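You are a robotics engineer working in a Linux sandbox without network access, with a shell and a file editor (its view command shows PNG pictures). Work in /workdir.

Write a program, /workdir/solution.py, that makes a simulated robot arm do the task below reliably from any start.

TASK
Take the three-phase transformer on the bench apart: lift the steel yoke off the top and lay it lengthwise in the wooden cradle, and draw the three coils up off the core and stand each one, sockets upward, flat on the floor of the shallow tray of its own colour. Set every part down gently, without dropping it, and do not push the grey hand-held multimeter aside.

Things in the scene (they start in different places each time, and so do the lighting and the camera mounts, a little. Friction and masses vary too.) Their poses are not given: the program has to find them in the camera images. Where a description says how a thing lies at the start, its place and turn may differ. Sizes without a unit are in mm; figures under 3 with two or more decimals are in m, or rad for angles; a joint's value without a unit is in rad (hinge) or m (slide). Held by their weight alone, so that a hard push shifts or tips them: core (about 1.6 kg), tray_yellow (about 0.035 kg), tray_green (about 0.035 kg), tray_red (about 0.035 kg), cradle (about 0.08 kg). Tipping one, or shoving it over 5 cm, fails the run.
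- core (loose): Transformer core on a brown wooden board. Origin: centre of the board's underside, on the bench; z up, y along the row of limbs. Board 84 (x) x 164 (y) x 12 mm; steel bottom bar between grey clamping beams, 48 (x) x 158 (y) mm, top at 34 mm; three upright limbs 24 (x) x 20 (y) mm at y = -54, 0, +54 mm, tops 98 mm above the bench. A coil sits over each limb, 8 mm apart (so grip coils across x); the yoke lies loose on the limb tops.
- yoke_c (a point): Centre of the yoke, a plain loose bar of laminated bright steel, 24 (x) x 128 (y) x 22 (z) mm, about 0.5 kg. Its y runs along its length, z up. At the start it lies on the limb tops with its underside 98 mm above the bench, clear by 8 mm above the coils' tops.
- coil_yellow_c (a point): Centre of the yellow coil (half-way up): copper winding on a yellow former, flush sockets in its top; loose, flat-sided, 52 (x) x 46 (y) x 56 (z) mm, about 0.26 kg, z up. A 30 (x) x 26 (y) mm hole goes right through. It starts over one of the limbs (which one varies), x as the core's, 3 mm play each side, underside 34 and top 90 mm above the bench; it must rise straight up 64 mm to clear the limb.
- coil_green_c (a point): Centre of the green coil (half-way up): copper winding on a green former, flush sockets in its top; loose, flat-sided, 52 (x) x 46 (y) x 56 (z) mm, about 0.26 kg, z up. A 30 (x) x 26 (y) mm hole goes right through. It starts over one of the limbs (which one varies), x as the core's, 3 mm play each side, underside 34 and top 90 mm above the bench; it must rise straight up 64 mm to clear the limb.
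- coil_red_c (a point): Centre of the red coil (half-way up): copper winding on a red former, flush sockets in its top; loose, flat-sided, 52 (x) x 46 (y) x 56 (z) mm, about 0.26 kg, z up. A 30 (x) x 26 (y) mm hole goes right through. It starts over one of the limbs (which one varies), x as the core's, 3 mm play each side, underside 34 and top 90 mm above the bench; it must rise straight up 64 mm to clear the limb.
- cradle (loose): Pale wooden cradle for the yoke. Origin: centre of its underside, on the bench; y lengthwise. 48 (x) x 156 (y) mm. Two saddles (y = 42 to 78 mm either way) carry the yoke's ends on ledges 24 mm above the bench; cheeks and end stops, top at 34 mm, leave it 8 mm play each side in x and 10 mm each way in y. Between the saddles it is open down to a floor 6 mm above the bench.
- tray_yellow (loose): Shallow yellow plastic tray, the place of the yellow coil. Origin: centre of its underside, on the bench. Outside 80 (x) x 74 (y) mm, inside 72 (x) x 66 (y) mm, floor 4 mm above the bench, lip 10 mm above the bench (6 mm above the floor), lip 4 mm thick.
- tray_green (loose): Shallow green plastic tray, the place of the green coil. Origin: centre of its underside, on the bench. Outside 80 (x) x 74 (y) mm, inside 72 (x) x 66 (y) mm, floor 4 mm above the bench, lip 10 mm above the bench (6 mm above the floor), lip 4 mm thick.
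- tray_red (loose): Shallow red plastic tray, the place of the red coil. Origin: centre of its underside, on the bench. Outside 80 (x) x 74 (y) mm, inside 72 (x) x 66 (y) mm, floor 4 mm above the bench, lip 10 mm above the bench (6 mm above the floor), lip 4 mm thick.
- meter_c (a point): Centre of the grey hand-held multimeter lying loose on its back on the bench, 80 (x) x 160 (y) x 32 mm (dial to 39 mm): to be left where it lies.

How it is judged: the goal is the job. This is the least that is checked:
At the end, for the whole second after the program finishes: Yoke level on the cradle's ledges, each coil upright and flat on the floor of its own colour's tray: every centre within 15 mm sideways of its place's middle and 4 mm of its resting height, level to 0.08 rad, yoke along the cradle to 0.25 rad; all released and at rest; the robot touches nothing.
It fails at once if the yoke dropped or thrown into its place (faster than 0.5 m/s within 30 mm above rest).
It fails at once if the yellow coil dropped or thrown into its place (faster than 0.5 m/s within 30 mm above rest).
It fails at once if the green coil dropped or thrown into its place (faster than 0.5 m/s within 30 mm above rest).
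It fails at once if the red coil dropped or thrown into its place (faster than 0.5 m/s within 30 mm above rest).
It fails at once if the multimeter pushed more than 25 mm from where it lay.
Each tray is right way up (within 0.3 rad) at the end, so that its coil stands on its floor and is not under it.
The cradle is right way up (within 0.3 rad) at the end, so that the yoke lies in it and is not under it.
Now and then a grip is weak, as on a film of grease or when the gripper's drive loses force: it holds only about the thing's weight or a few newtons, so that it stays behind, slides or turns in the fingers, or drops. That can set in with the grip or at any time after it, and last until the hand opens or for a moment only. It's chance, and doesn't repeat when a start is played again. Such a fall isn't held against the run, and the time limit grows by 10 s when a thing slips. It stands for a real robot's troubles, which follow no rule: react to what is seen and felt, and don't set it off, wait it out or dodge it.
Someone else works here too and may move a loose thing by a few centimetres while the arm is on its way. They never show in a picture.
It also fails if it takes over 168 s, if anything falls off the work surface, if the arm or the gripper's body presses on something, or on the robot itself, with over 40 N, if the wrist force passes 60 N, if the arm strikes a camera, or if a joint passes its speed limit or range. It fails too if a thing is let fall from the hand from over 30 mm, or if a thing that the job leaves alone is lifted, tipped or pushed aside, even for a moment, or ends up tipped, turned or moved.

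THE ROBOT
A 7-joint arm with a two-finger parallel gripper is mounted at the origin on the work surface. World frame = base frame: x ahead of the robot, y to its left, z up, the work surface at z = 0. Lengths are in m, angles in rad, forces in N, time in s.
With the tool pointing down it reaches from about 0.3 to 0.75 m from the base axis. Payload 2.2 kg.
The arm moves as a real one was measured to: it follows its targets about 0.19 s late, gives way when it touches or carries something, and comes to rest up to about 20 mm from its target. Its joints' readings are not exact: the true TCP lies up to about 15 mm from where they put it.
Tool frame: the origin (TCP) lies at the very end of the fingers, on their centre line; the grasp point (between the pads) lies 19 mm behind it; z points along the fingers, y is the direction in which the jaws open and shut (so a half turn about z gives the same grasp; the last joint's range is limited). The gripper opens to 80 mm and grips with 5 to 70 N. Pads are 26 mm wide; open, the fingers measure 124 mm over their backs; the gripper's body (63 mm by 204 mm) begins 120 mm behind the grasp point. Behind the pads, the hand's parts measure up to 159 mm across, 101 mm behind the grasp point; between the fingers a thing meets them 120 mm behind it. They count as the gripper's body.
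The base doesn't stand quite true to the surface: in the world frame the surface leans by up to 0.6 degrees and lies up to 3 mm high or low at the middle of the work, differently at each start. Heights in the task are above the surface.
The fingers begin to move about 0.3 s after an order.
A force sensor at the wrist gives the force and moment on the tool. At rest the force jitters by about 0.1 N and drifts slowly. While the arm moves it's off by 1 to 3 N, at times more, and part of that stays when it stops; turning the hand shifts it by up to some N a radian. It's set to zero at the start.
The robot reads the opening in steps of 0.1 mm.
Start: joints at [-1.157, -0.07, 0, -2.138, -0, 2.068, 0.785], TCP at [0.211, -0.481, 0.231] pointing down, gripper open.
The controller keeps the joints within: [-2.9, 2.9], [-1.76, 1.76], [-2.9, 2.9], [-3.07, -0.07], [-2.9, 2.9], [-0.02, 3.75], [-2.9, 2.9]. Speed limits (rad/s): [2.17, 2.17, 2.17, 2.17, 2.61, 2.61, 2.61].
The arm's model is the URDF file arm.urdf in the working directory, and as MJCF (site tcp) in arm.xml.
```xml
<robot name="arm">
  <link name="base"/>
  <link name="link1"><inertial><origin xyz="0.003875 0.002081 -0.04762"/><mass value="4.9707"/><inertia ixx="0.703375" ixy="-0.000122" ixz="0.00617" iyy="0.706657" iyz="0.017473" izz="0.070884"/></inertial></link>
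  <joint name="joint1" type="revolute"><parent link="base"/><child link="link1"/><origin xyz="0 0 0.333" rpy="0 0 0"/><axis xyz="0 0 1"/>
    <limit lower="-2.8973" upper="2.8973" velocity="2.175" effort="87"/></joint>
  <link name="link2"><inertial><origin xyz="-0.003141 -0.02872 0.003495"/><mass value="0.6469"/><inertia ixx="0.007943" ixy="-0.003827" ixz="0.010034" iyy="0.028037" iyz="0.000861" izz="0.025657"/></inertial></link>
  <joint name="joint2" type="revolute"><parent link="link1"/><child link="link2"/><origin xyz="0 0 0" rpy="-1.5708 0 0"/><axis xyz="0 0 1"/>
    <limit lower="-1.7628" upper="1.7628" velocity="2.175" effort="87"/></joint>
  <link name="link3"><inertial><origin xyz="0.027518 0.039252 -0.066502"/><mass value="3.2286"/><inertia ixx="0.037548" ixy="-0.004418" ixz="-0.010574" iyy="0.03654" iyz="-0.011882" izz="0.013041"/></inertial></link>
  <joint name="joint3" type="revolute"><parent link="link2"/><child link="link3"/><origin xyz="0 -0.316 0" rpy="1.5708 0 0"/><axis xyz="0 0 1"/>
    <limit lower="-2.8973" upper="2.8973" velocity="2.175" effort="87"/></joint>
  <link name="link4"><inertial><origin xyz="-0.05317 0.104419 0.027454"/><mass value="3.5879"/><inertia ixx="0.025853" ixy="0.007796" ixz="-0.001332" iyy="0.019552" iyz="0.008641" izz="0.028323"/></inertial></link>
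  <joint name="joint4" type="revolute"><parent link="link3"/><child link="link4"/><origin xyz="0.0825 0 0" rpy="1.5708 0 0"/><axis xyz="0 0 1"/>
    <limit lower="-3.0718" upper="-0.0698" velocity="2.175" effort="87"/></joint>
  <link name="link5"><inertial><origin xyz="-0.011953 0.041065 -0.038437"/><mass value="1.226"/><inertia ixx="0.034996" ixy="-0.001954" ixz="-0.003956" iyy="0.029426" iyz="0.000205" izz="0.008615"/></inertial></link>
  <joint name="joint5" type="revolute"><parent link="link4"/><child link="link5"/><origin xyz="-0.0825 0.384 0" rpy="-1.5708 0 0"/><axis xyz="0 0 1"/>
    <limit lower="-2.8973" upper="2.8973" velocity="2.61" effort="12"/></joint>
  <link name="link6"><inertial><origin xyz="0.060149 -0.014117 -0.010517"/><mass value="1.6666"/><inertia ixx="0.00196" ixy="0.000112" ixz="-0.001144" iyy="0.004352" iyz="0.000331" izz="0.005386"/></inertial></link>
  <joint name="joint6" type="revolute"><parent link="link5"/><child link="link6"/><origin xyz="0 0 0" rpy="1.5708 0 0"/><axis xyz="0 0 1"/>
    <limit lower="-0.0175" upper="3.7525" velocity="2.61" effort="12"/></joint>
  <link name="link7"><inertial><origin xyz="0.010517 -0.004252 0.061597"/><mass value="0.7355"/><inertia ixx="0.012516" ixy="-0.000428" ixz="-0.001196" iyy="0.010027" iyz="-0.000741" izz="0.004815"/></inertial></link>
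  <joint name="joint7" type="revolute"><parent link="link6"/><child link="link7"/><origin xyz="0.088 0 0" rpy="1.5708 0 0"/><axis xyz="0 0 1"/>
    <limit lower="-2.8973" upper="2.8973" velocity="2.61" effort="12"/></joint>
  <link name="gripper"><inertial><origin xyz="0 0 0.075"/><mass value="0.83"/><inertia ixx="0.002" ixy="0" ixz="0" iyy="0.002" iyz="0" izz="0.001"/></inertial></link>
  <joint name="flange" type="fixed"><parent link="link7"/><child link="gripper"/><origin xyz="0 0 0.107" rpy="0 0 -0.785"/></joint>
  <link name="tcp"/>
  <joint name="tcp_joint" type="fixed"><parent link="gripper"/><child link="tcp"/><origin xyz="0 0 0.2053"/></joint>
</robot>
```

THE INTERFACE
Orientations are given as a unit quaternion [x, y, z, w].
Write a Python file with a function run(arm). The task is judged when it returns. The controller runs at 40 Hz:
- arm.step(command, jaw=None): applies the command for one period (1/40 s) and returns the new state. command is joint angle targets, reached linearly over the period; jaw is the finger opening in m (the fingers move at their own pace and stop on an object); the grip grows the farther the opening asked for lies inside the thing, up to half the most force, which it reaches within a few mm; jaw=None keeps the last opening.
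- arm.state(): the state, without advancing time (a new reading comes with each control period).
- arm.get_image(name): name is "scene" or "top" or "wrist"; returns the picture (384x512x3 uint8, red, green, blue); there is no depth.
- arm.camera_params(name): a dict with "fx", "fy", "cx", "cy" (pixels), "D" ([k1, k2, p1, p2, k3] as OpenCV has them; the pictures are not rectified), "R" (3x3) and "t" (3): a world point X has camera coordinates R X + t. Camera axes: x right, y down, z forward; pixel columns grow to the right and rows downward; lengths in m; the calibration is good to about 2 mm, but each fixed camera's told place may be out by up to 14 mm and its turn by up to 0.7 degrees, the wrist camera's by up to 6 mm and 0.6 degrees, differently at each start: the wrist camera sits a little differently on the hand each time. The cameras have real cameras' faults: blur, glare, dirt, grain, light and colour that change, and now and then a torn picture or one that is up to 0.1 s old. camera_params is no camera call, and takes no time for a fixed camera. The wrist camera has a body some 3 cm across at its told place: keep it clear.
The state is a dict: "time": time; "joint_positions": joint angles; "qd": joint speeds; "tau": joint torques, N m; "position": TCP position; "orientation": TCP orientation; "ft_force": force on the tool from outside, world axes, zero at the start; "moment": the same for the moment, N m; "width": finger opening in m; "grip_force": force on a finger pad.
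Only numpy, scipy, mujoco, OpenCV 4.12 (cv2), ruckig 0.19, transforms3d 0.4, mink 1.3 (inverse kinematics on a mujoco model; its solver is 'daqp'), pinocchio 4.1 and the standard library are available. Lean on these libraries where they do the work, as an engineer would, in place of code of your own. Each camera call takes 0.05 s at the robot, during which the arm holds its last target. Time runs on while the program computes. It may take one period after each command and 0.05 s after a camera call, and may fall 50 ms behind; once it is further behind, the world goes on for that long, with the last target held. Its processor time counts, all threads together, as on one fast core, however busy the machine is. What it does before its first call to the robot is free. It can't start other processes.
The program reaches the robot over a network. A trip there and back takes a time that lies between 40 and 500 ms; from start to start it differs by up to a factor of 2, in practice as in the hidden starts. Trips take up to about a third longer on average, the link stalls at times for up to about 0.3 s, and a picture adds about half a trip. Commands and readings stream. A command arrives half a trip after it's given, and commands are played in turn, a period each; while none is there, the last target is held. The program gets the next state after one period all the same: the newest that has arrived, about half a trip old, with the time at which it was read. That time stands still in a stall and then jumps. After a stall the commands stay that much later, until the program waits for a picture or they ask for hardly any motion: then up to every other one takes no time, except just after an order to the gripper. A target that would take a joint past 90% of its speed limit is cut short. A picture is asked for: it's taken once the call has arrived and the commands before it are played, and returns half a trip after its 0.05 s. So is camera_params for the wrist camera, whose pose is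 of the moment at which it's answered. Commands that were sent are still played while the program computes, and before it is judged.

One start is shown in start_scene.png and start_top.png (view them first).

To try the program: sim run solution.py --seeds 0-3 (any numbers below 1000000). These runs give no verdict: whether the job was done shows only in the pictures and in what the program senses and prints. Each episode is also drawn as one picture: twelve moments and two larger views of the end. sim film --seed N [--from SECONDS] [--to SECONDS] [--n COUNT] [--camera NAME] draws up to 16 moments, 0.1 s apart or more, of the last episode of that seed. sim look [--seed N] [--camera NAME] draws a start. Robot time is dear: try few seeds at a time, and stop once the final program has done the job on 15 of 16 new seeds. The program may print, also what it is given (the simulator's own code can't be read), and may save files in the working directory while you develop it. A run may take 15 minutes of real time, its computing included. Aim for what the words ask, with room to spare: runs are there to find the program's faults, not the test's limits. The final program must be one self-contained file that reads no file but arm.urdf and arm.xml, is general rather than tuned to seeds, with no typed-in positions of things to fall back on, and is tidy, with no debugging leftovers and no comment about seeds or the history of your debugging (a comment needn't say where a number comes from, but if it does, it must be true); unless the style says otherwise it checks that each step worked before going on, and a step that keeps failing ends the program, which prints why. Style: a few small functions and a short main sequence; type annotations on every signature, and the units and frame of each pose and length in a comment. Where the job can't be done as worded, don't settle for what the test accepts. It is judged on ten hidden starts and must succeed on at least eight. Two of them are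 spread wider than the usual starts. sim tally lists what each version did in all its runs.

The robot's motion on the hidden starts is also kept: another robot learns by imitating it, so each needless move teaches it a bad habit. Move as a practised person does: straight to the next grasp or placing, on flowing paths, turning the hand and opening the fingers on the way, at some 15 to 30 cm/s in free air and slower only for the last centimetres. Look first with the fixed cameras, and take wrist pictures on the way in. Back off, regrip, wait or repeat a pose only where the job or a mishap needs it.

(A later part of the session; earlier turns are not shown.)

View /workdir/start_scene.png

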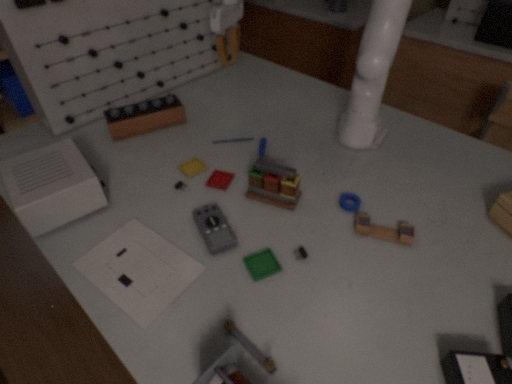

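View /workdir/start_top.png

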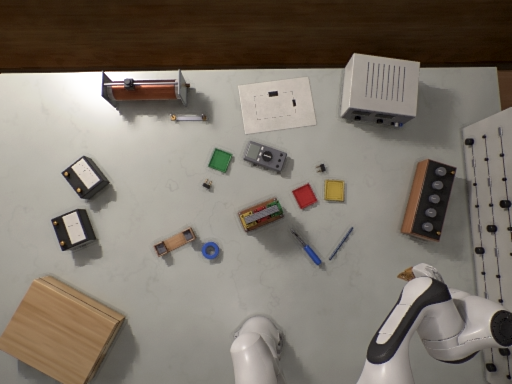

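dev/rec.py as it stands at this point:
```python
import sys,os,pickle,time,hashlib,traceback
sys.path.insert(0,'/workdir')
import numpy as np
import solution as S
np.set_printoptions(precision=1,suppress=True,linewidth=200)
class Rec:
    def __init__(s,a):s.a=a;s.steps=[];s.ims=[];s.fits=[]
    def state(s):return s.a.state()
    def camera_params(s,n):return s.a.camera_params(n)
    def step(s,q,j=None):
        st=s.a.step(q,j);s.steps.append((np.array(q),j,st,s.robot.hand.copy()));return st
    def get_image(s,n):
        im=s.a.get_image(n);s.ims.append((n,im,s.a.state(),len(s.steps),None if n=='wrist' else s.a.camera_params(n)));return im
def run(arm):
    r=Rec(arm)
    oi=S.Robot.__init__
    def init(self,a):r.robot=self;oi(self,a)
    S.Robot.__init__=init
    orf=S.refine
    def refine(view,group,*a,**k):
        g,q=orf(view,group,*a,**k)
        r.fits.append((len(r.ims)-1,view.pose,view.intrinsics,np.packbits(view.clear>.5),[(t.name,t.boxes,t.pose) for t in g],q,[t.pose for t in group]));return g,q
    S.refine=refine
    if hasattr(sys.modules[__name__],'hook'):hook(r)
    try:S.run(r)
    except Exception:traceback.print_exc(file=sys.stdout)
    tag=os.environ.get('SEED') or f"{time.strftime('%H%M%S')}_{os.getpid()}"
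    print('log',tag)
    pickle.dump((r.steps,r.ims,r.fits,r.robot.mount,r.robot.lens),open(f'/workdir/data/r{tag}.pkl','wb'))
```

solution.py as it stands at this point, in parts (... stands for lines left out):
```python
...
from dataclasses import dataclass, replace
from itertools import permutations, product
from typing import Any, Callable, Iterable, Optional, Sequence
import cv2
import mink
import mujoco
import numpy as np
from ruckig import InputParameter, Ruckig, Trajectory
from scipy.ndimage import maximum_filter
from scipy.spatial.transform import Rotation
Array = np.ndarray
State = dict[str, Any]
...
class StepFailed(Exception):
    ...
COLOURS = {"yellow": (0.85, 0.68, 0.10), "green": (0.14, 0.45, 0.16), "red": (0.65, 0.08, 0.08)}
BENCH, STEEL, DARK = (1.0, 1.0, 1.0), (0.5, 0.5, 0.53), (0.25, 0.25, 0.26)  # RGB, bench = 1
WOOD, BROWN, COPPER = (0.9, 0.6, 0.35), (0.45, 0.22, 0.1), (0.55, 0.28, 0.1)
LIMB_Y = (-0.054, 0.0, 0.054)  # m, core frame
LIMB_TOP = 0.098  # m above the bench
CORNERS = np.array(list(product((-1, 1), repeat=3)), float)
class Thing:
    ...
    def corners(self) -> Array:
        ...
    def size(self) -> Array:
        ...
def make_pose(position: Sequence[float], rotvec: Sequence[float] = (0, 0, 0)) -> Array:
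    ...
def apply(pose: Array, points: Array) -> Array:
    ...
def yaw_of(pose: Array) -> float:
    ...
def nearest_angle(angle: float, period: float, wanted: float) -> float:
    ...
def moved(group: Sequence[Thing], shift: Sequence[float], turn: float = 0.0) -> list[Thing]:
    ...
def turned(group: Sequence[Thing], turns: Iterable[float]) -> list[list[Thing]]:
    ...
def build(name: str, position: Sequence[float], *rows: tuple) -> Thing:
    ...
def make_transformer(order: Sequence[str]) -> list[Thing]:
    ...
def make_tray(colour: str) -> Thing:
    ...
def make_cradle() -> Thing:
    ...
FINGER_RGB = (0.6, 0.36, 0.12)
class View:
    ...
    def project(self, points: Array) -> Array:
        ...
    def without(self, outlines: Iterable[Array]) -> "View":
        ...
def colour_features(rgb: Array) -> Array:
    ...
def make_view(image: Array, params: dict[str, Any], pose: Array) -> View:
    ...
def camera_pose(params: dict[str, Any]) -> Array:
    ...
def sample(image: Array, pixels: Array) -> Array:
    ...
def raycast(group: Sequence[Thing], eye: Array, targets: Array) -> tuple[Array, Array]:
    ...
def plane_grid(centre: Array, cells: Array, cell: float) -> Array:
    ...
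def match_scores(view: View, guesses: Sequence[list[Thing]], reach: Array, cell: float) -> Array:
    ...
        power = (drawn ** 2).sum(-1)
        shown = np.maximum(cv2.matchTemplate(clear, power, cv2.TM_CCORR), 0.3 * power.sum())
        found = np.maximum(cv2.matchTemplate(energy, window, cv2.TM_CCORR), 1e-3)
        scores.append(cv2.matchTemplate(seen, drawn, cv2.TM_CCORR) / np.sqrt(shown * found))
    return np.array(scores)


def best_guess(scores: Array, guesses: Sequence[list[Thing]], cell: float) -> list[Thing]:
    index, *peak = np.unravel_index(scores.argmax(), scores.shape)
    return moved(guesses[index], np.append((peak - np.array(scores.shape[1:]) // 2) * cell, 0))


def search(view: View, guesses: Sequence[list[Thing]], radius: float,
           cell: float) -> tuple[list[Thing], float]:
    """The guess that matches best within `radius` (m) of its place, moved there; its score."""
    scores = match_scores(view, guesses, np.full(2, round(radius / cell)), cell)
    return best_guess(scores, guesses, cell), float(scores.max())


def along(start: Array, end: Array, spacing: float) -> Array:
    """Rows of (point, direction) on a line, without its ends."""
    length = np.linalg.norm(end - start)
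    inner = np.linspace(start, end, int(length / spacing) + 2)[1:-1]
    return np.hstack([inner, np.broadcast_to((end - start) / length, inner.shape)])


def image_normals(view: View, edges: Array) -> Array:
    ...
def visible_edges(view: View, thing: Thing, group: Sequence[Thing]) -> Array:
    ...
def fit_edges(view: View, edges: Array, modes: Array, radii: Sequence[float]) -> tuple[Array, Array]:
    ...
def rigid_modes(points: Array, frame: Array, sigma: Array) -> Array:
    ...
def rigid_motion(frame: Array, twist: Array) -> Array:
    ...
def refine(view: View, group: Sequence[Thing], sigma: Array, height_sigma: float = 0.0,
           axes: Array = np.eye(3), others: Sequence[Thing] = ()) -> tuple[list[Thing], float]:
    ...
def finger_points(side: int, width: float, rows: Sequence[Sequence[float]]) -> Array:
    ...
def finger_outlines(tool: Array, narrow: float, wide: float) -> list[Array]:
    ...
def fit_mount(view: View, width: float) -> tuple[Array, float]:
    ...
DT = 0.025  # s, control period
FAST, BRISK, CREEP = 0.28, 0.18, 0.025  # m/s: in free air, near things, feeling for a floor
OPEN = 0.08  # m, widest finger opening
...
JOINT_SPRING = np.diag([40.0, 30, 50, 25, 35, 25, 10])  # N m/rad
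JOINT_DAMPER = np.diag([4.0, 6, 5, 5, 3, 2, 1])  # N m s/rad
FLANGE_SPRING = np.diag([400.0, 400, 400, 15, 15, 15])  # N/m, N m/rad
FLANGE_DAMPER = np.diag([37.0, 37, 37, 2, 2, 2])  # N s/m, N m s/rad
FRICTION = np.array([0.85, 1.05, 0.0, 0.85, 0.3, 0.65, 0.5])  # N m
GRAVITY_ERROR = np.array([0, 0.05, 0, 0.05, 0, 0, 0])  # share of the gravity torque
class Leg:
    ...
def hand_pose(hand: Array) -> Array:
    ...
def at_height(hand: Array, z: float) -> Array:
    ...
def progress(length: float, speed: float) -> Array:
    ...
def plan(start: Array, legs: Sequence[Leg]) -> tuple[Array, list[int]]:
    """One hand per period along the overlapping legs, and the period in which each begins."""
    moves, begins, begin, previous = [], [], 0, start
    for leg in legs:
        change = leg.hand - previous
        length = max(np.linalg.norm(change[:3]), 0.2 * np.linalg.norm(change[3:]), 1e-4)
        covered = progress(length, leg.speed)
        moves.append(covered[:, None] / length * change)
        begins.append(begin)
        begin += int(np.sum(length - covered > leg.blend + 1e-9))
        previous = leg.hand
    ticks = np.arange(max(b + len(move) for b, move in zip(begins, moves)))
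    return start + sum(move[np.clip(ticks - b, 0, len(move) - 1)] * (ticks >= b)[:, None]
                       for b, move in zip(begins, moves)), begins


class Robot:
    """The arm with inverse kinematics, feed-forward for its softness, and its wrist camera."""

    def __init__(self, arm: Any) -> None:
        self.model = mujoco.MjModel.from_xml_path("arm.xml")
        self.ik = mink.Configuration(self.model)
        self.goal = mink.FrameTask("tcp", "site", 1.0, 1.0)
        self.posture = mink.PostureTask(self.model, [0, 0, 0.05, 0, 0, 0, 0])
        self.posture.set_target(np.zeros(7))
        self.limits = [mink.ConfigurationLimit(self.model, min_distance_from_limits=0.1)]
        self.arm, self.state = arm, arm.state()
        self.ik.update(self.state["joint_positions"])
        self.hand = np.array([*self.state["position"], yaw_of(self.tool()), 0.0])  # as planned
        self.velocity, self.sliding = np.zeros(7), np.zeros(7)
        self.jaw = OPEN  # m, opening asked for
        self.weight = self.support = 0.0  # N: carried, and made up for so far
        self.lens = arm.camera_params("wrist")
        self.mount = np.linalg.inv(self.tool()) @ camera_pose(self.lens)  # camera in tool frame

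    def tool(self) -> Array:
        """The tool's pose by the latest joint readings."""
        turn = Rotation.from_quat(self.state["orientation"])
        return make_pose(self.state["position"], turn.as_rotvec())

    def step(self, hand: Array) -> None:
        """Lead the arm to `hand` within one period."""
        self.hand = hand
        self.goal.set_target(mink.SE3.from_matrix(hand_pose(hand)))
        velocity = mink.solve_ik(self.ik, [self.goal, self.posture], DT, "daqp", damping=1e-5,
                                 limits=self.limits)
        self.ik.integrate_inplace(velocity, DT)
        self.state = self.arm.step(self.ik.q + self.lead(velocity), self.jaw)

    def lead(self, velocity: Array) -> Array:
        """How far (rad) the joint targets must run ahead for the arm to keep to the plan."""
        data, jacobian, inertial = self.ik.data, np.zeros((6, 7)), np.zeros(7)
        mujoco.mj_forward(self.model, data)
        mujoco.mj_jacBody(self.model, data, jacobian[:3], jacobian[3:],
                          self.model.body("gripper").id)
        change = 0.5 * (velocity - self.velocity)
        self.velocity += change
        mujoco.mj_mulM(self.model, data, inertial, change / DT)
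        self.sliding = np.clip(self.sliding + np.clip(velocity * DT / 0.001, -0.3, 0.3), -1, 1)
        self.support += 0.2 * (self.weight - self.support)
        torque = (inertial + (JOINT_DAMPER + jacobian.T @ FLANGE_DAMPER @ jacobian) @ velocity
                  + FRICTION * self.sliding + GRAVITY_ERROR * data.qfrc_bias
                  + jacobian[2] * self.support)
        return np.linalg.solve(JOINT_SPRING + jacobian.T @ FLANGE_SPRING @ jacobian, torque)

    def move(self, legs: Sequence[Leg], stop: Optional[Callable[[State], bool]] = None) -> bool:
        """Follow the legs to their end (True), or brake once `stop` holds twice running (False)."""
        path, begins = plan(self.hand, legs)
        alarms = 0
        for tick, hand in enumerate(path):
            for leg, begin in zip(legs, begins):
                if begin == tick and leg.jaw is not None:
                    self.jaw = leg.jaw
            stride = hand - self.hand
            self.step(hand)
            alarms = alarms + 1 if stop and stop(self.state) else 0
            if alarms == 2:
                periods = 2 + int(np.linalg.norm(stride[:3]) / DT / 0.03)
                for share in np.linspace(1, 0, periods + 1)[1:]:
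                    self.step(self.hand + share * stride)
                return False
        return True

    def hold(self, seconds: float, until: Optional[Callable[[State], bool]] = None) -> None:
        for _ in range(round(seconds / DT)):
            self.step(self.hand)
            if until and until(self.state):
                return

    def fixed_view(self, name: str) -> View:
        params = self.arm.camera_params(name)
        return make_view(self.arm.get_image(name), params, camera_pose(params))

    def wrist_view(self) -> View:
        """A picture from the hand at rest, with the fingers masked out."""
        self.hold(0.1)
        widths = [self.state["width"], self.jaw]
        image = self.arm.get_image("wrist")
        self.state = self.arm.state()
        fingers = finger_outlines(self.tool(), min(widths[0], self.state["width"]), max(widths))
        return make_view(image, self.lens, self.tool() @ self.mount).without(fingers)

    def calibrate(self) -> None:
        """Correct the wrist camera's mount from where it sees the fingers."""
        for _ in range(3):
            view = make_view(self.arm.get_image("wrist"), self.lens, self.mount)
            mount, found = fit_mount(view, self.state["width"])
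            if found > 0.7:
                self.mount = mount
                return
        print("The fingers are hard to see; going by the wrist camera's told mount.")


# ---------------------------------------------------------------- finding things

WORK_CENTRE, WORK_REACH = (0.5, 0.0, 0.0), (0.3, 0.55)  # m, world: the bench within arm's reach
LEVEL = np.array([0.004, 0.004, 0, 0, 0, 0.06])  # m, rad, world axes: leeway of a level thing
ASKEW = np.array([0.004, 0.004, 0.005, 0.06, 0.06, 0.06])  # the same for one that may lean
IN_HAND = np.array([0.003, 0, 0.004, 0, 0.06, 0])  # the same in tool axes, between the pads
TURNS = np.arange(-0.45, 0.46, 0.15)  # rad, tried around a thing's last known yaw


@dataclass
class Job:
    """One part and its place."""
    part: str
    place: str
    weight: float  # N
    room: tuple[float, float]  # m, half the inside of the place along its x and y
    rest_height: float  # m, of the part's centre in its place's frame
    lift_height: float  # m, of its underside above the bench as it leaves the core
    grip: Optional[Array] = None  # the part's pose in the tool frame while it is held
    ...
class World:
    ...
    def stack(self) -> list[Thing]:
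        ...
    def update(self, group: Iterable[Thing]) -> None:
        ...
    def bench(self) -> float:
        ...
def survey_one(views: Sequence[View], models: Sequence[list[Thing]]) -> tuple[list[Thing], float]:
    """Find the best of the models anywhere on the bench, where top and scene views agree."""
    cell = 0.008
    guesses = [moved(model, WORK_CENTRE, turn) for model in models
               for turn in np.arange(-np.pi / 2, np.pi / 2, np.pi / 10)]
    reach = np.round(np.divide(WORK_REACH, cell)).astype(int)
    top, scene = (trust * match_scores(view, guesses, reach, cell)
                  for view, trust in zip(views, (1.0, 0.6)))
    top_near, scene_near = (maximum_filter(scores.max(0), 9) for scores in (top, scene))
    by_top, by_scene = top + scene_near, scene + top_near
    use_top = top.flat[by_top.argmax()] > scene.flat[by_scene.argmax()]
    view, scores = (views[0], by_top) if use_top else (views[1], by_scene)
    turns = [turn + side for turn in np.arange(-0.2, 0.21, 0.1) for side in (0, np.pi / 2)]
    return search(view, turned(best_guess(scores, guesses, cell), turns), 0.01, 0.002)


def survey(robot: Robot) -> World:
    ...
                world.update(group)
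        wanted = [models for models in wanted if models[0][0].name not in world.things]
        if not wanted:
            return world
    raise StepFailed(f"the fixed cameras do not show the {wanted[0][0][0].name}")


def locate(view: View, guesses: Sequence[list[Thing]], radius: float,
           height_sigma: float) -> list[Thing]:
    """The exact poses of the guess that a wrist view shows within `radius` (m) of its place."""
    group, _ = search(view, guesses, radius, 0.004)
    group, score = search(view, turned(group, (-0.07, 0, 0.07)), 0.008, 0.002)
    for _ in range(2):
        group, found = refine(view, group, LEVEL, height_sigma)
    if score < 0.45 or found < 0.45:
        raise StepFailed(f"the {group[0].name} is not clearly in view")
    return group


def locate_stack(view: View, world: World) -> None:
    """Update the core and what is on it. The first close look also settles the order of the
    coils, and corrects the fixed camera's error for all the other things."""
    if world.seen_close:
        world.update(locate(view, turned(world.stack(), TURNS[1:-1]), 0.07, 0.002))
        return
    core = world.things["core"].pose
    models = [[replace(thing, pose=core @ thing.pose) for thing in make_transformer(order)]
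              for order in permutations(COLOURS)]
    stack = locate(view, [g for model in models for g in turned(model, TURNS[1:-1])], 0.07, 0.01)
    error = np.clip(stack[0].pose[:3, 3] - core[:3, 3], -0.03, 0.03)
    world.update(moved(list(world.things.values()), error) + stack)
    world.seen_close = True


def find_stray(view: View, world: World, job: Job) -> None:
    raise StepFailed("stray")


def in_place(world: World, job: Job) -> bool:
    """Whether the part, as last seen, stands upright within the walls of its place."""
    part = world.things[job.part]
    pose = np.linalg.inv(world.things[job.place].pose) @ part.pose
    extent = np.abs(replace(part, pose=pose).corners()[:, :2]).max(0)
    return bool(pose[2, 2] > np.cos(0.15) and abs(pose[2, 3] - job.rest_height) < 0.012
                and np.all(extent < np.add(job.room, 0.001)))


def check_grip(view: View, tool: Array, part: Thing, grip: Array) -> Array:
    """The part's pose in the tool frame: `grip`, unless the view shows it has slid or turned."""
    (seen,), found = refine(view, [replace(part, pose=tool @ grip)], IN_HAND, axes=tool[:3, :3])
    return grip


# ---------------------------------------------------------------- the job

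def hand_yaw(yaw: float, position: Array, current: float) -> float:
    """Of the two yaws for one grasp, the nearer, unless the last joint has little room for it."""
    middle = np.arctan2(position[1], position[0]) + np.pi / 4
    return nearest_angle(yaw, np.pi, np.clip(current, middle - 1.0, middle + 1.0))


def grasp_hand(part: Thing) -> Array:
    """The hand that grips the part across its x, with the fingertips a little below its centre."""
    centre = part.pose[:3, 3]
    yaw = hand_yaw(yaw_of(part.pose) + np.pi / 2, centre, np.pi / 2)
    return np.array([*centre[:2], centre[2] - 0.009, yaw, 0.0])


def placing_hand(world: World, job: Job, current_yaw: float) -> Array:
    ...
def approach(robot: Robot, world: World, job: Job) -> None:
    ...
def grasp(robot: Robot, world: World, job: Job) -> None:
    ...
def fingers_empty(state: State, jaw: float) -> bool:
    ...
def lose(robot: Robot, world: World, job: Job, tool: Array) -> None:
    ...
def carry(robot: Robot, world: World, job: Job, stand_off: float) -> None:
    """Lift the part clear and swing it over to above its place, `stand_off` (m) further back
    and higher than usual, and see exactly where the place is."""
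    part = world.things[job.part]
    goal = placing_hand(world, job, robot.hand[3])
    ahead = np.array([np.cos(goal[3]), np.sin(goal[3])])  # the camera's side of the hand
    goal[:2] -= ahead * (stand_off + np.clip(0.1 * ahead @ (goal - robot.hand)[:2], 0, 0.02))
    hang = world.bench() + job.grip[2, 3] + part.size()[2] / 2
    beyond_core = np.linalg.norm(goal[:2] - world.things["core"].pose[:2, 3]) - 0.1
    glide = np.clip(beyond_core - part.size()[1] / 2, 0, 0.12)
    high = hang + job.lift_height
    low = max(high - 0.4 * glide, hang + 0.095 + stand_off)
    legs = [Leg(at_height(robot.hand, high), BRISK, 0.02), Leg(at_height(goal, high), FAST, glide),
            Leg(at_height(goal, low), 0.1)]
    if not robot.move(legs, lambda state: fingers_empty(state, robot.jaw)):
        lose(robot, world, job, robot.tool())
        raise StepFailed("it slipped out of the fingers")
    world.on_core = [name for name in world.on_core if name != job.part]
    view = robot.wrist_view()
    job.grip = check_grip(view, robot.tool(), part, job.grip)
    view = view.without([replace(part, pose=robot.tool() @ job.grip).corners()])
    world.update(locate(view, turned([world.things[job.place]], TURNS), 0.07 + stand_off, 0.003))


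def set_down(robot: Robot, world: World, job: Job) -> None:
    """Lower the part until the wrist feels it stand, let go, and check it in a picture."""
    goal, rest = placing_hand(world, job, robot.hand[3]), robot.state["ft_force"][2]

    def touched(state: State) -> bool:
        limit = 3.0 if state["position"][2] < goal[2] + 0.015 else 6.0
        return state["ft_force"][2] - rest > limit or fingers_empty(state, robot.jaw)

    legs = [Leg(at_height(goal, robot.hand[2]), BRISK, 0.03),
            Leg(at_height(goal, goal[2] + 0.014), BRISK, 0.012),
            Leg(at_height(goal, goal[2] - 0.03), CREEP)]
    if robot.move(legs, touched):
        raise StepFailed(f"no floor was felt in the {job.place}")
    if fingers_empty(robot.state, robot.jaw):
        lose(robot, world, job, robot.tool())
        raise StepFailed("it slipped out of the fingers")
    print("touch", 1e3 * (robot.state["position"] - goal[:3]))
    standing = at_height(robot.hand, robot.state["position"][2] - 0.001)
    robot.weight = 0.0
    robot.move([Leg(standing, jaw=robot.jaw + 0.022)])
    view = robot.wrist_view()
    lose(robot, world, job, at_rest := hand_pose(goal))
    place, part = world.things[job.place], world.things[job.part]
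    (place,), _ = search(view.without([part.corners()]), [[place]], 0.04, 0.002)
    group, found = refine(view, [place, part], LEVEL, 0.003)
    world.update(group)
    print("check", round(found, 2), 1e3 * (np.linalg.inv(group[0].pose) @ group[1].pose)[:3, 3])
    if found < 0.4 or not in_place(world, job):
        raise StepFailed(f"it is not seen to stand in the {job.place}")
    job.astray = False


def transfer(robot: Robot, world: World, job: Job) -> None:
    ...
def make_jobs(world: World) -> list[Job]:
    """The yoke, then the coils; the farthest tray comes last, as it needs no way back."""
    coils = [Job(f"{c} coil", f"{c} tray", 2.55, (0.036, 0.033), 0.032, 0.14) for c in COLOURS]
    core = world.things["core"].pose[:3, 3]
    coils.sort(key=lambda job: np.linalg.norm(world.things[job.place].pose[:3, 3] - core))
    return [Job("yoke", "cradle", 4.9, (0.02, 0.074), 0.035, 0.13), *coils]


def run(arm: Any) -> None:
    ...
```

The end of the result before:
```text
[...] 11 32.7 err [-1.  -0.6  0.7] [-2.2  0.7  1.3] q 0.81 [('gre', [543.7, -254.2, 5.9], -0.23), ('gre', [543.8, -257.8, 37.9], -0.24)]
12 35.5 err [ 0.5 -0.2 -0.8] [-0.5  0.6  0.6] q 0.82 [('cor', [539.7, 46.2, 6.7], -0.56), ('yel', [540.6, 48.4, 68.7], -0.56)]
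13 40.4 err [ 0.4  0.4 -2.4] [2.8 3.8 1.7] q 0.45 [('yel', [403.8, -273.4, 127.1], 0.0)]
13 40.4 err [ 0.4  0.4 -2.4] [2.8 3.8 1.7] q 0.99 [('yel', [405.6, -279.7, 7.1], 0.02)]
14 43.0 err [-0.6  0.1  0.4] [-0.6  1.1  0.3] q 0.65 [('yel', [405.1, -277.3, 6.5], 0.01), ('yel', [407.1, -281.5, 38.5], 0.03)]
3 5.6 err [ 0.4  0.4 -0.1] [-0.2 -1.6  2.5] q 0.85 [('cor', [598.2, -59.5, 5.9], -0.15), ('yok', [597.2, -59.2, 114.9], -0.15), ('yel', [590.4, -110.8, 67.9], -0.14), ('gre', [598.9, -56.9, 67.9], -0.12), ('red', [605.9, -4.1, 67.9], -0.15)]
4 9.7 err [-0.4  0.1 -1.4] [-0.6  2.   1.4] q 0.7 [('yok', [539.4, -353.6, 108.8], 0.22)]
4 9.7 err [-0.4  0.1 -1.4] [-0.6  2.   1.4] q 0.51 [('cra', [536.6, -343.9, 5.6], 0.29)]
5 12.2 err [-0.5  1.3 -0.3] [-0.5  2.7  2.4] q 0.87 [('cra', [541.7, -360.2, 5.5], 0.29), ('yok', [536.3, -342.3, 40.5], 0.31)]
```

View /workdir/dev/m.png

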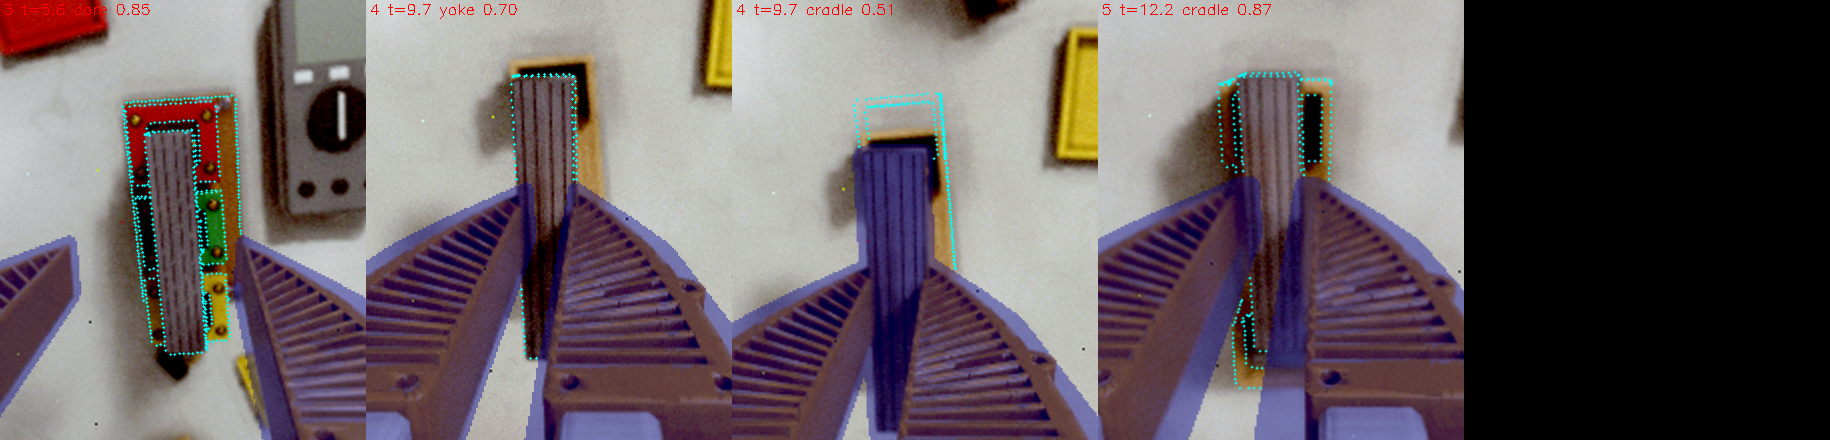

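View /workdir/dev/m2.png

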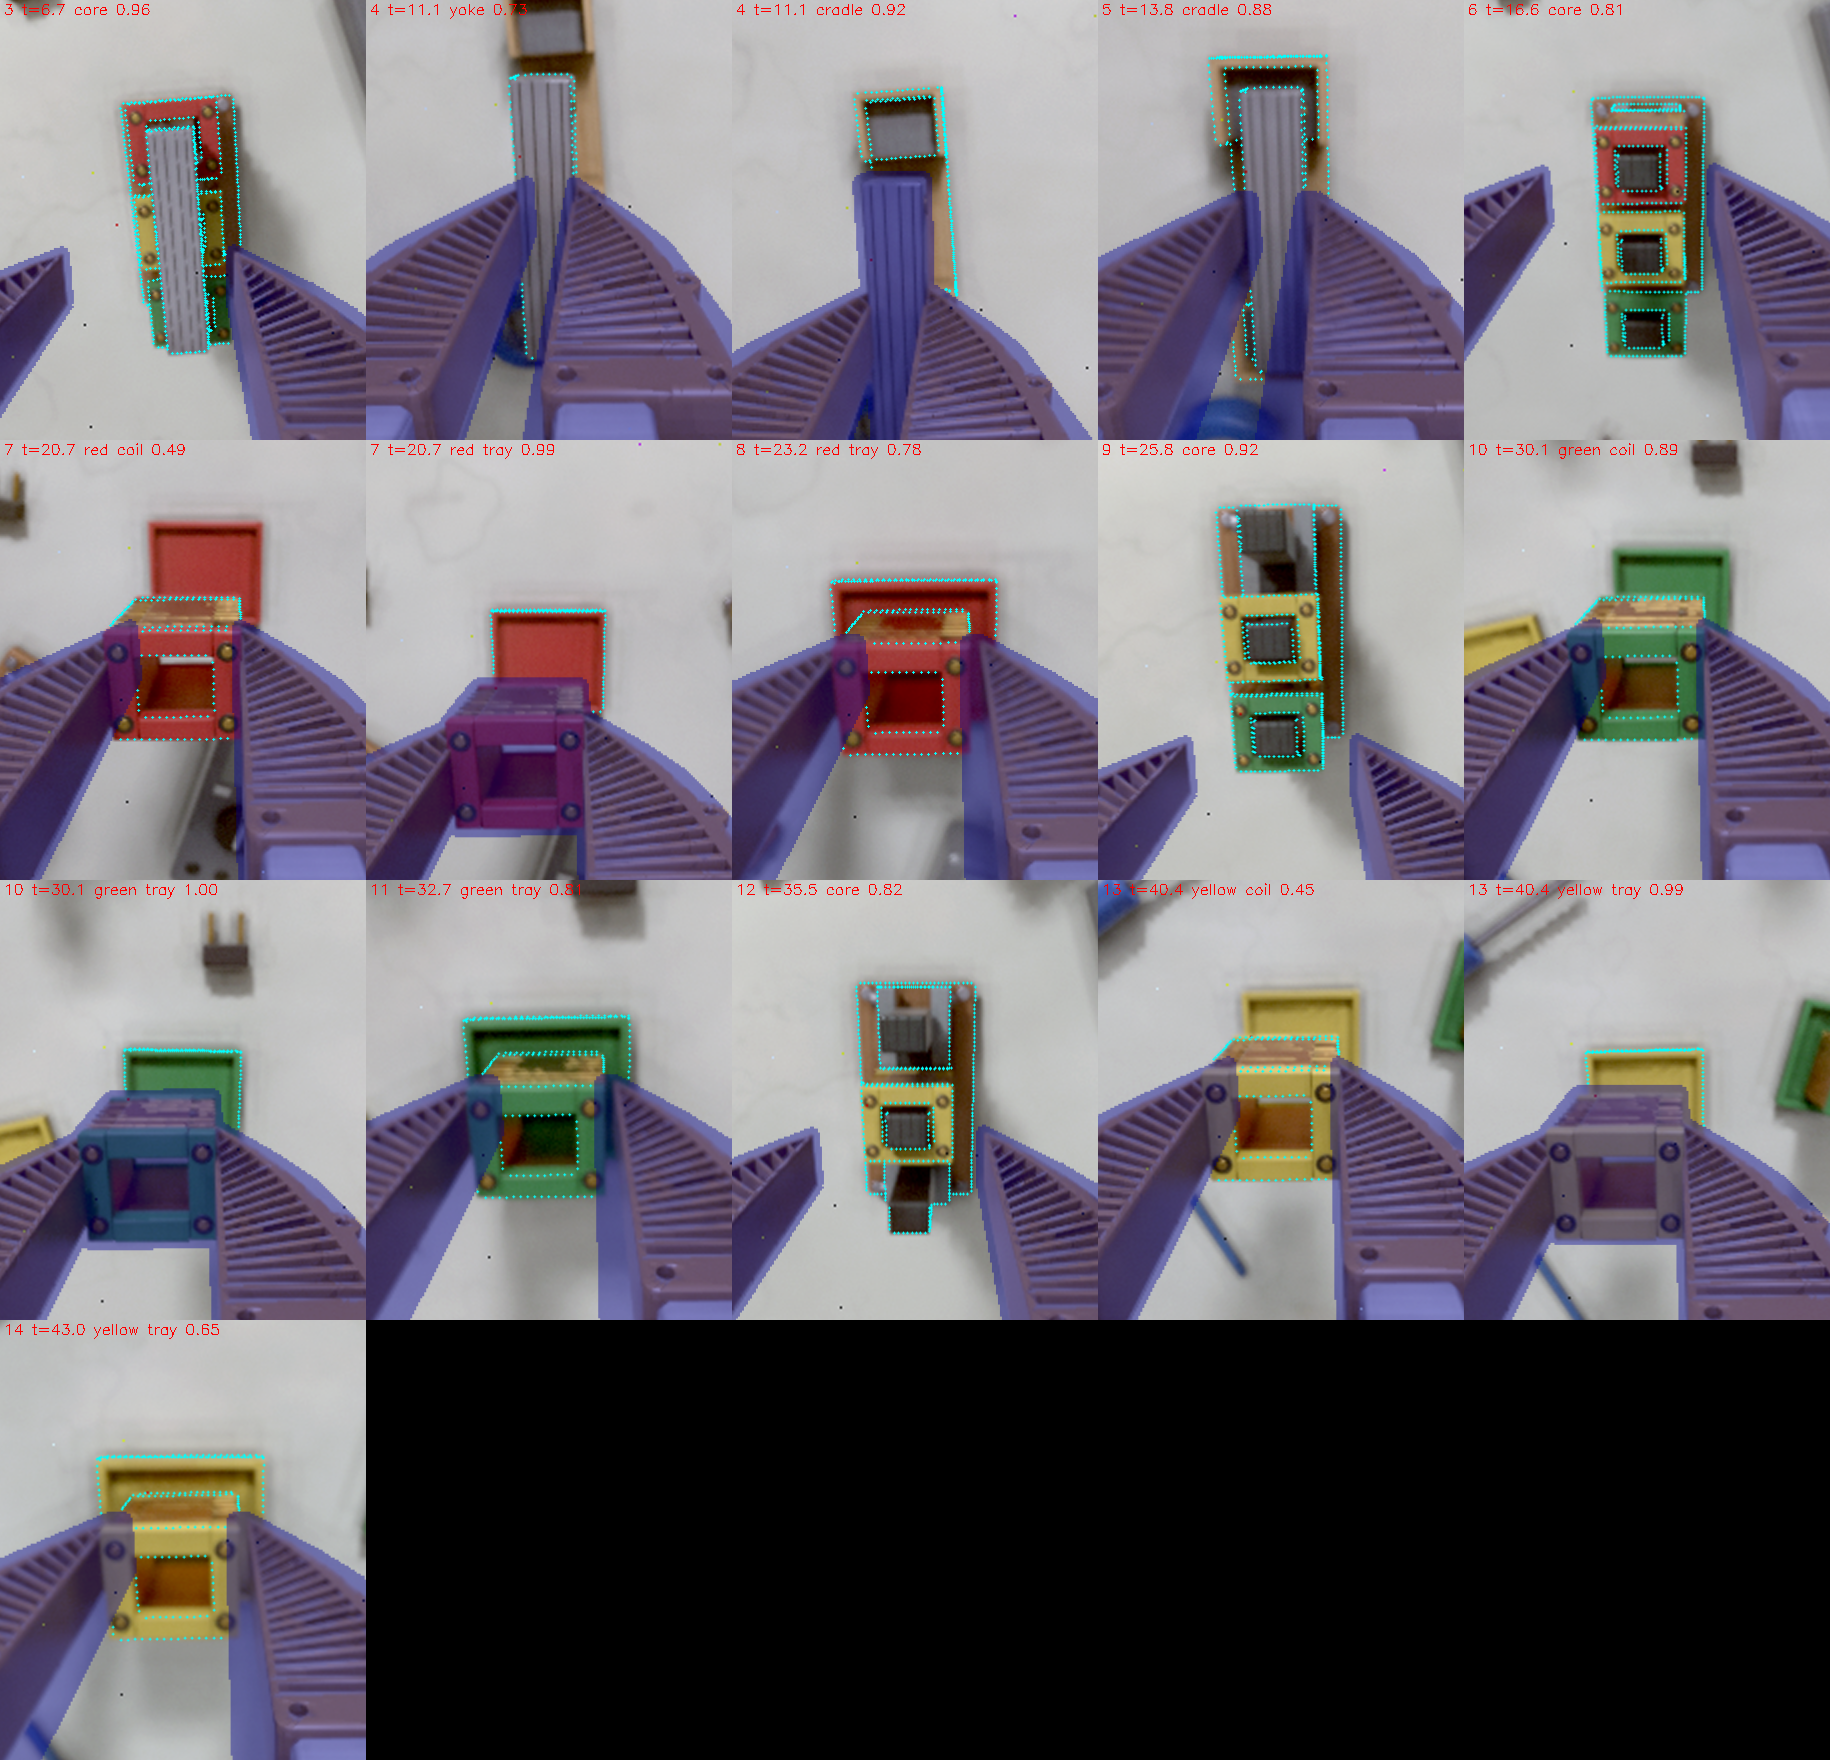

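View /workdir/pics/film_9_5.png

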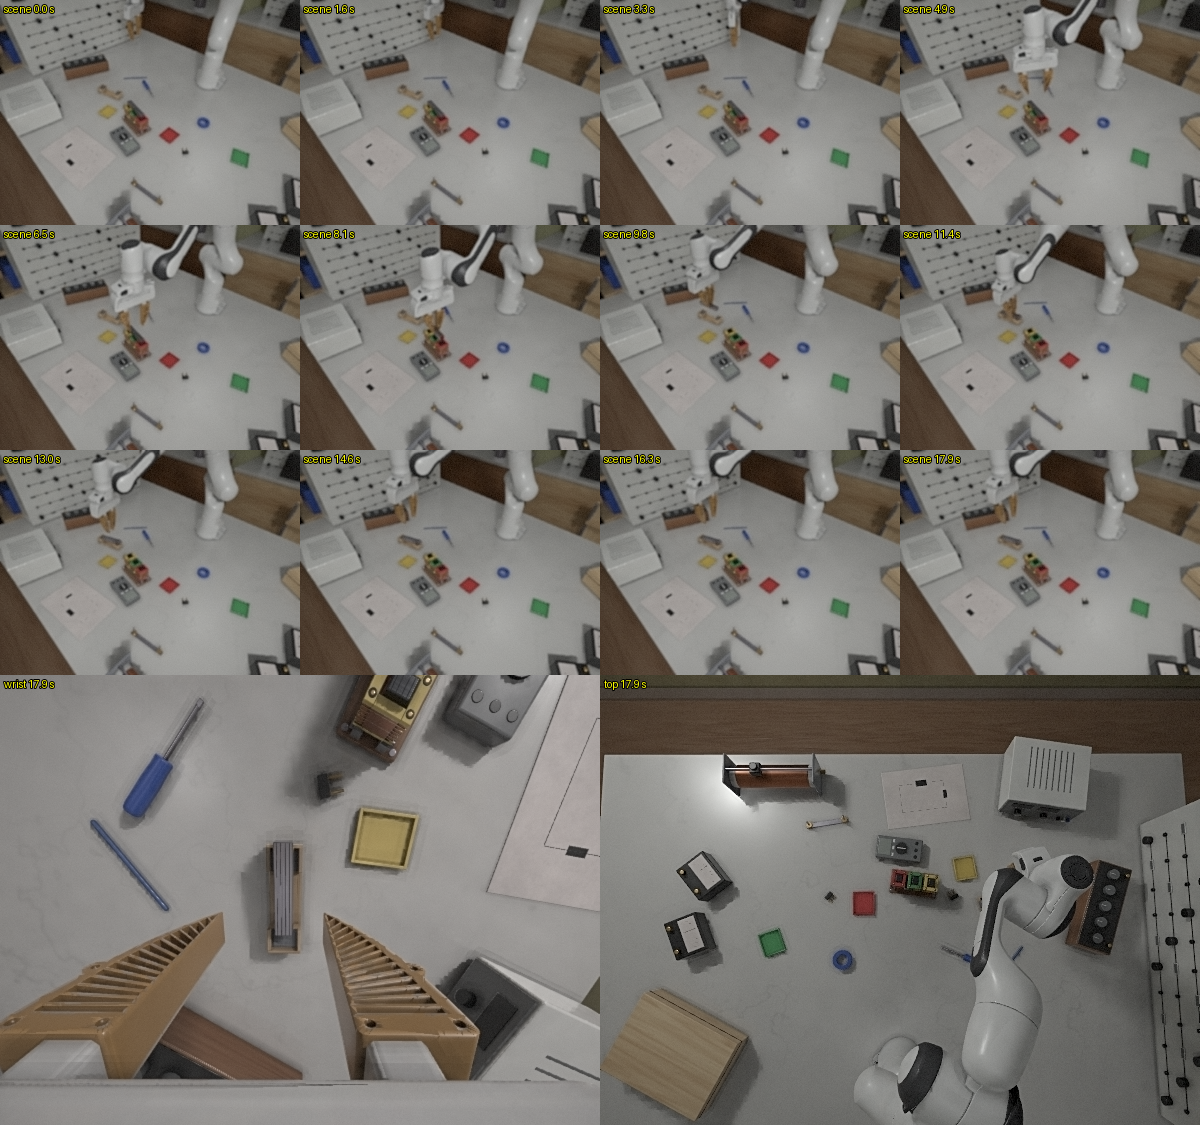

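```bash
cd /workdir; python - <<'E'
s=open('solution.py').read()
def sub(a,b,new):
    global s
    i=s.index(a);j=s.index(b,i);s=s[:i]+new+s[j:]
def rep(a,b):
    global s
    assert a in s,a
    s=s.replace(a,b)
sub("def best_guess(","def along(",'''def peaks(scores: Array, guesses: Sequence[list[Thing]], cell: float,
          count: int) -> list[tuple[list[Thing], float]]:
    """The best guesses, moved to the highest separate peaks of their scores; and those scores."""
    best = scores.max(0)
    spots = sorted(np.argwhere(best == maximum_filter(best, 5)), key=lambda s: -best[s[0], s[1]])
    middle = np.array(best.shape) // 2
    return [(moved(guesses[scores[:, i, j].argmax()], np.append(((i, j) - middle) * cell, 0)),
             float(best[i, j])) for i, j in spots[:count]]


def search(view: View, guesses: Sequence[list[Thing]], radius: float, cell: float,
           count: int = 1) -> list[tuple[list[Thing], float]]:
    """The best matches within `radius` (m) of where the guesses stand."""
    scores = match_scores(view, guesses, np.full(2, round(radius / cell)), cell)
    return peaks(scores, guesses, cell, count)


''')
rep("    return search(view, turned(best_guess(scores, guesses, cell), turns), 0.01, 0.002)","    rough, _ = peaks(scores, guesses, cell, 1)[0]\n    return search(view, turned(rough, turns), 0.01, 0.002)[0]")
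sub("def locate(view","def locate_stack",'''def best_fit(view: View, guesses: Sequence[list[Thing]], radius: float, sigma: Array,
             height_sigma: float, others: Sequence[Thing] = ()) -> tuple[list[Thing], float]:
    """Search a wrist view within `radius` (m), then fit edges. The quality runs from 0 to 1."""
    fits = []
    for group, _ in search(view, guesses, radius, 0.004, 3):
        group, score = search(view, turned(group, (-0.07, 0, 0.07)), 0.006, 0.002)[0]
        for _ in range(2):
            group, found = refine(view, group, sigma, height_sigma, others=others)
        fits.append((group, float(np.sqrt(max(score, 0) * found))))
        if fits[-1][1] > 0.75:
            break
    return max(fits, key=lambda fit: fit[1])


def locate(view: View, guesses: Sequence[list[Thing]], radius: float,
           height_sigma: float) -> list[Thing]:
    """The exact poses of level things that lie within `radius` (m) of one of the guesses."""
    group, quality = best_fit(view, guesses, radius, LEVEL, height_sigma)
    print("   locate", group[0].name, round(quality, 2))
    if quality < 0.6:
        raise StepFailed(f"the {group[0].name} is not clearly in view")
    return group


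''')
sub("def find_stray(","def in_place",'''def find_stray(view: View, world: World, job: Job) -> None:
    """Find a part that was lost: on the core, in or on its place, or on the bench."""
    part, place = world.things[job.part], world.things[job.place]
    spot = part.pose[:3, 3]
    for group in (world.stack(), [place]):
        if np.linalg.norm((group[0].pose[:3, 3] - spot)[:2]) < 0.2:
            group, quality = best_fit(view, turned(group, TURNS), 0.04, LEVEL, 0.001)
            if quality > 0.5:
                world.update(group)
    core, place = world.things["core"], world.things[job.place]
    others = [thing for thing in world.things.values() if thing.name != job.part]
    bare = view.without(thing.corners() for thing in others)
    half = part.size()[2] / 2
    searches = [(bare, [*spot[:2], world.bench() + half], 0.16),
                (view, place.pose[:3, 3] + (0, 0, job.rest_height), 0.07),
                *((view, core.pose[:3, 3] + (0, 0, half + z), 0.08) for z in job.core_heights)]
    fits = []
    for picture, centre, radius in searches:
        if np.linalg.norm((centre - spot)[:2]) < 0.2:
            guesses = turned([replace(part, pose=make_pose(centre))], np.arange(0, np.pi, 0.2))
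            fits.append(best_fit(picture, guesses, radius, ASKEW, 0.0, others))
            print("   stray", 1e3 * fits[-1][0][0].pose[:3, 3], round(fits[-1][1], 2))
    (part,), quality = max(fits, key=lambda fit: fit[1])
    if quality < 0.5:
        raise StepFailed("it is not to be seen")
    world.update([part])


''')
rep("    grip: Optional[Array] = None","    core_heights: tuple[float, ...]  # m, where its underside may come to rest on the core\n    grip: Optional[Array] = None")
rep("0.032, 0.14) for","0.032, 0.14, (0.034, 0.065, 0.095)) for")
rep("0.035, 0.13)","0.035, 0.13, (0.095,))")
rep('''    ahead = np.array([np.cos(goal[3]), np.sin(goal[3])])  # the camera's side of the hand
    goal[:2] -= ahead * (stand_off + np.clip(0.1 * ahead @ (goal - robot.hand)[:2], 0, 0.02))
''','''    goal[:3] -= hand_pose(goal)[:3, :2] @ np.add(job.view_offset, (stand_off, 0))
''')
rep("    grip: Optional[Array] = None","    view_offset: tuple[float, float]  # m, tool x and y: where the place shows past the held part\n    grip: Optional[Array] = None")
rep("(0.034, 0.065, 0.095))","(0.034, 0.065, 0.095), (0.012, 0.0))")
rep("(0.095,))","(0.095,), (0.015, 0.015))")
rep("(place,), _ = search(view.without([part.corners()]), [[place]], 0.04, 0.002)","(place,), _ = search(view.without([part.corners()]), [[place]], 0.04, 0.002)[0]")
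rep("lose(robot, world, job, at_rest := hand_pose(goal))","lose(robot, world, job, robot.tool())")
open('solution.py','w').write(s)
E
cat > dev/inj.py <<'E'
import sys;sys.path.insert(0,'/workdir/dev')
import rec,copy,pickle,os,numpy as np
from rec import S
def hook(r):
    rng=np.random.default_rng();st={'n':0,'at':None,'done':set()}
    oc=S.carry
    def carry(robot,world,job,*a):
        if job.part not in st['done']:
            st['done'].add(job.part);st['at']=len(r.steps)+int(rng.uniform(0,75));print('inject',job.part,st['at']-len(r.steps))
        oc(robot,world,job,*a)
    S.carry=carry
    ostep=r.a.step
    class A:
        def __getattr__(s,n):return getattr(real,n)
        def step(s,q,j):
            if st['at'] is not None and 0<=len(r.steps)-st['at']<8 and r.robot.weight:j=j+0.0115
            return real.step(q,j)
    real=r.a;r.a=A()
    of=S.find_stray
    def fs(view,world,job):
        pickle.dump((r.ims[-1][1],view.pose,view.clear,r.robot.lens,copy.deepcopy(world),copy.deepcopy(job)),open(f'/workdir/data/stray_{os.getpid()}_{len(r.ims)}.pkl','wb'))
        return of(view,world,job)
    S.find_stray=fs
rec.hook=hook
run=rec.run
E
sim run dev/inj.py --seeds 5-8
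```

```text
seed 5: ran (26.07 s, 2.79 s of it while the program computed)
  peaks (forces smoothed over 0.04 s; joint_speed as a share of its limit): {'wrist_N': 7.34, 'joint_speed': 0.39}
  printed:
       locate core 0.85
    inject yoke 32
    yoke: it slipped out of the fingers
       stray [ 579.  -276.4   16.1] 0.58
       stray [ 577.7 -277.7   40.5] 0.55
       locate cradle 0.31
    yoke: the cradle is not clearly in view
       locate cradle 0.76
    touch [-1.   1.   9.9]
    check 0.25 [-20.3   3.1  43.5]
    yoke: it is not seen to stand in the cradle
       stray [ 450.3 -414.1   16.6] 0.34
       stray [ 456.3 -429.7   37.3] 0.4
    yoke: it is not to be seen
       stray [ 424.  -420.1   14.7] 0.34
       stray [ 457.1 -429.8   37. ] 0.4
    yoke: it is not to be seen
       stray [ 443.9 -439.5   16.5] 0.32
       stray [ 456.4 -429.1   37. ] 0.35
    yoke: it is not to be seen
    Stopped: the yoke could not be brought to the cradle
    log 080756_15405
seed 6: ran (39.68 s, 3.37 s of it while the program computed)
  peaks (forces smoothed over 0.04 s; joint_speed as a share of its limit): {'wrist_N': 34.16, 'joint_speed': 0.37}
  printed:
       locate core 0.87
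    inject yoke 62
       locate cradle 0.79
    yoke: it slipped out of the fingers
       stray [358.4 232.7  17.8] 0.25
       stray [345.7 427.9  42.5] 0.42
    yoke: it is not to be seen
       stray [420.5 331.6  17.5] 0.51
       stray [371.1 377.   40.7] 0.39
    yoke: the grip is not firm
       stray [339.6 211.2  19.7] 0.51
       stray [376.3 365.8  43.5] 0.54
    yoke: the grip is not firm
       stray [328.4 365.2  20.5] 0.59
       stray [326.6 375.9  46.9] 0.65
    yoke: the grip is not firm
       stray [327.2 369.1  21.1] 0.6
       stray [321.6 378.9  46.5] 0.69
    yoke: the grip is not firm
    Stopped: the yoke could not be brought to the cradle
    log 080817_15401
seed 7: ran (29.98 s, 2.78 s of it while the program computed)
  peaks (forces smoothed over 0.04 s; joint_speed as a share of its limit): {'wrist_N': 41.82, 'joint_speed': 0.51}
  printed:
       locate core 0.86
    inject yoke 72
       locate cradle 0.83
    yoke: it slipped out of the fingers
       stray [ 681.5 -279.2   16.2] 0.69
       stray [ 669.5 -270.3   39.7] 0.59
    yoke: the fingers ran into something
       stray [ 700.1 -295.5   16.2] 0.66
       stray [ 698.5 -354.4   40.3] 0.5
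    yoke: the fingers ran into something
       stray [ 866.3 -394.7   15.6] 0.51
       stray [ 660.9 -305.9   40.1] 0.48
    yoke: the fingers ran into something
       stray [ 716.3 -240.7   16.3] 0.07
    yoke: it is not to be seen
       stray [ 724.5 -229.8   16.8] 0.08
    yoke: it is not to be seen
    Stopped: the yoke could not be brought to the cradle
    log 080808_15402
seed 8: ran (39.77 s, 2.23 s of it while the program computed)
  peaks (forces smoothed over 0.04 s; joint_speed as a share of its limit): {'wrist_N': 10.79, 'joint_speed': 0.64}; upsets: ['cradle was moved 16 mm at 8.6 s']
  printed:
       locate core 0.88
    inject yoke 35
    yoke: it slipped out of the fingers
       stray [ 432.1 -253.2   14.9] 0.83
       stray [ 630.5 -252.5   37. ] 0.27
       locate cradle 0.87
    touch [-0.5  1.3  4.9]
    check 0.88 [-0.9  4.8 39.5]
       locate core 0.81
    inject red coil 67
       locate red tray 0.3
    red coil: the red tray is not clearly in view
    red coil: it slipped out of the fingers
       stray [ 456.2 -210.3   29.9] 0.71
       stray [ 456.6 -218.4   32.9] 0.37
       locate red tray 0.12
    red coil: the red tray is not clearly in view
       locate red tray 0.14
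    red coil: the red tray is not clearly in view
       locate red tray 0.14
    red coil: the red tray is not clearly in view
       locate red tray 0.1
    red coil: the red tray is not clearly in view
    Stopped: the red coil could not be brought to the red tray
    log 080817_15404
seed 5 drawn, picture: /workdir/pics/film_13_5.png
seed 6 drawn, picture: /workdir/pics/film_13_6.png
seed 7 drawn, picture: /workdir/pics/film_13_7.png
seed 8 drawn, picture: /workdir/pics/film_13_8.png
4 run
```

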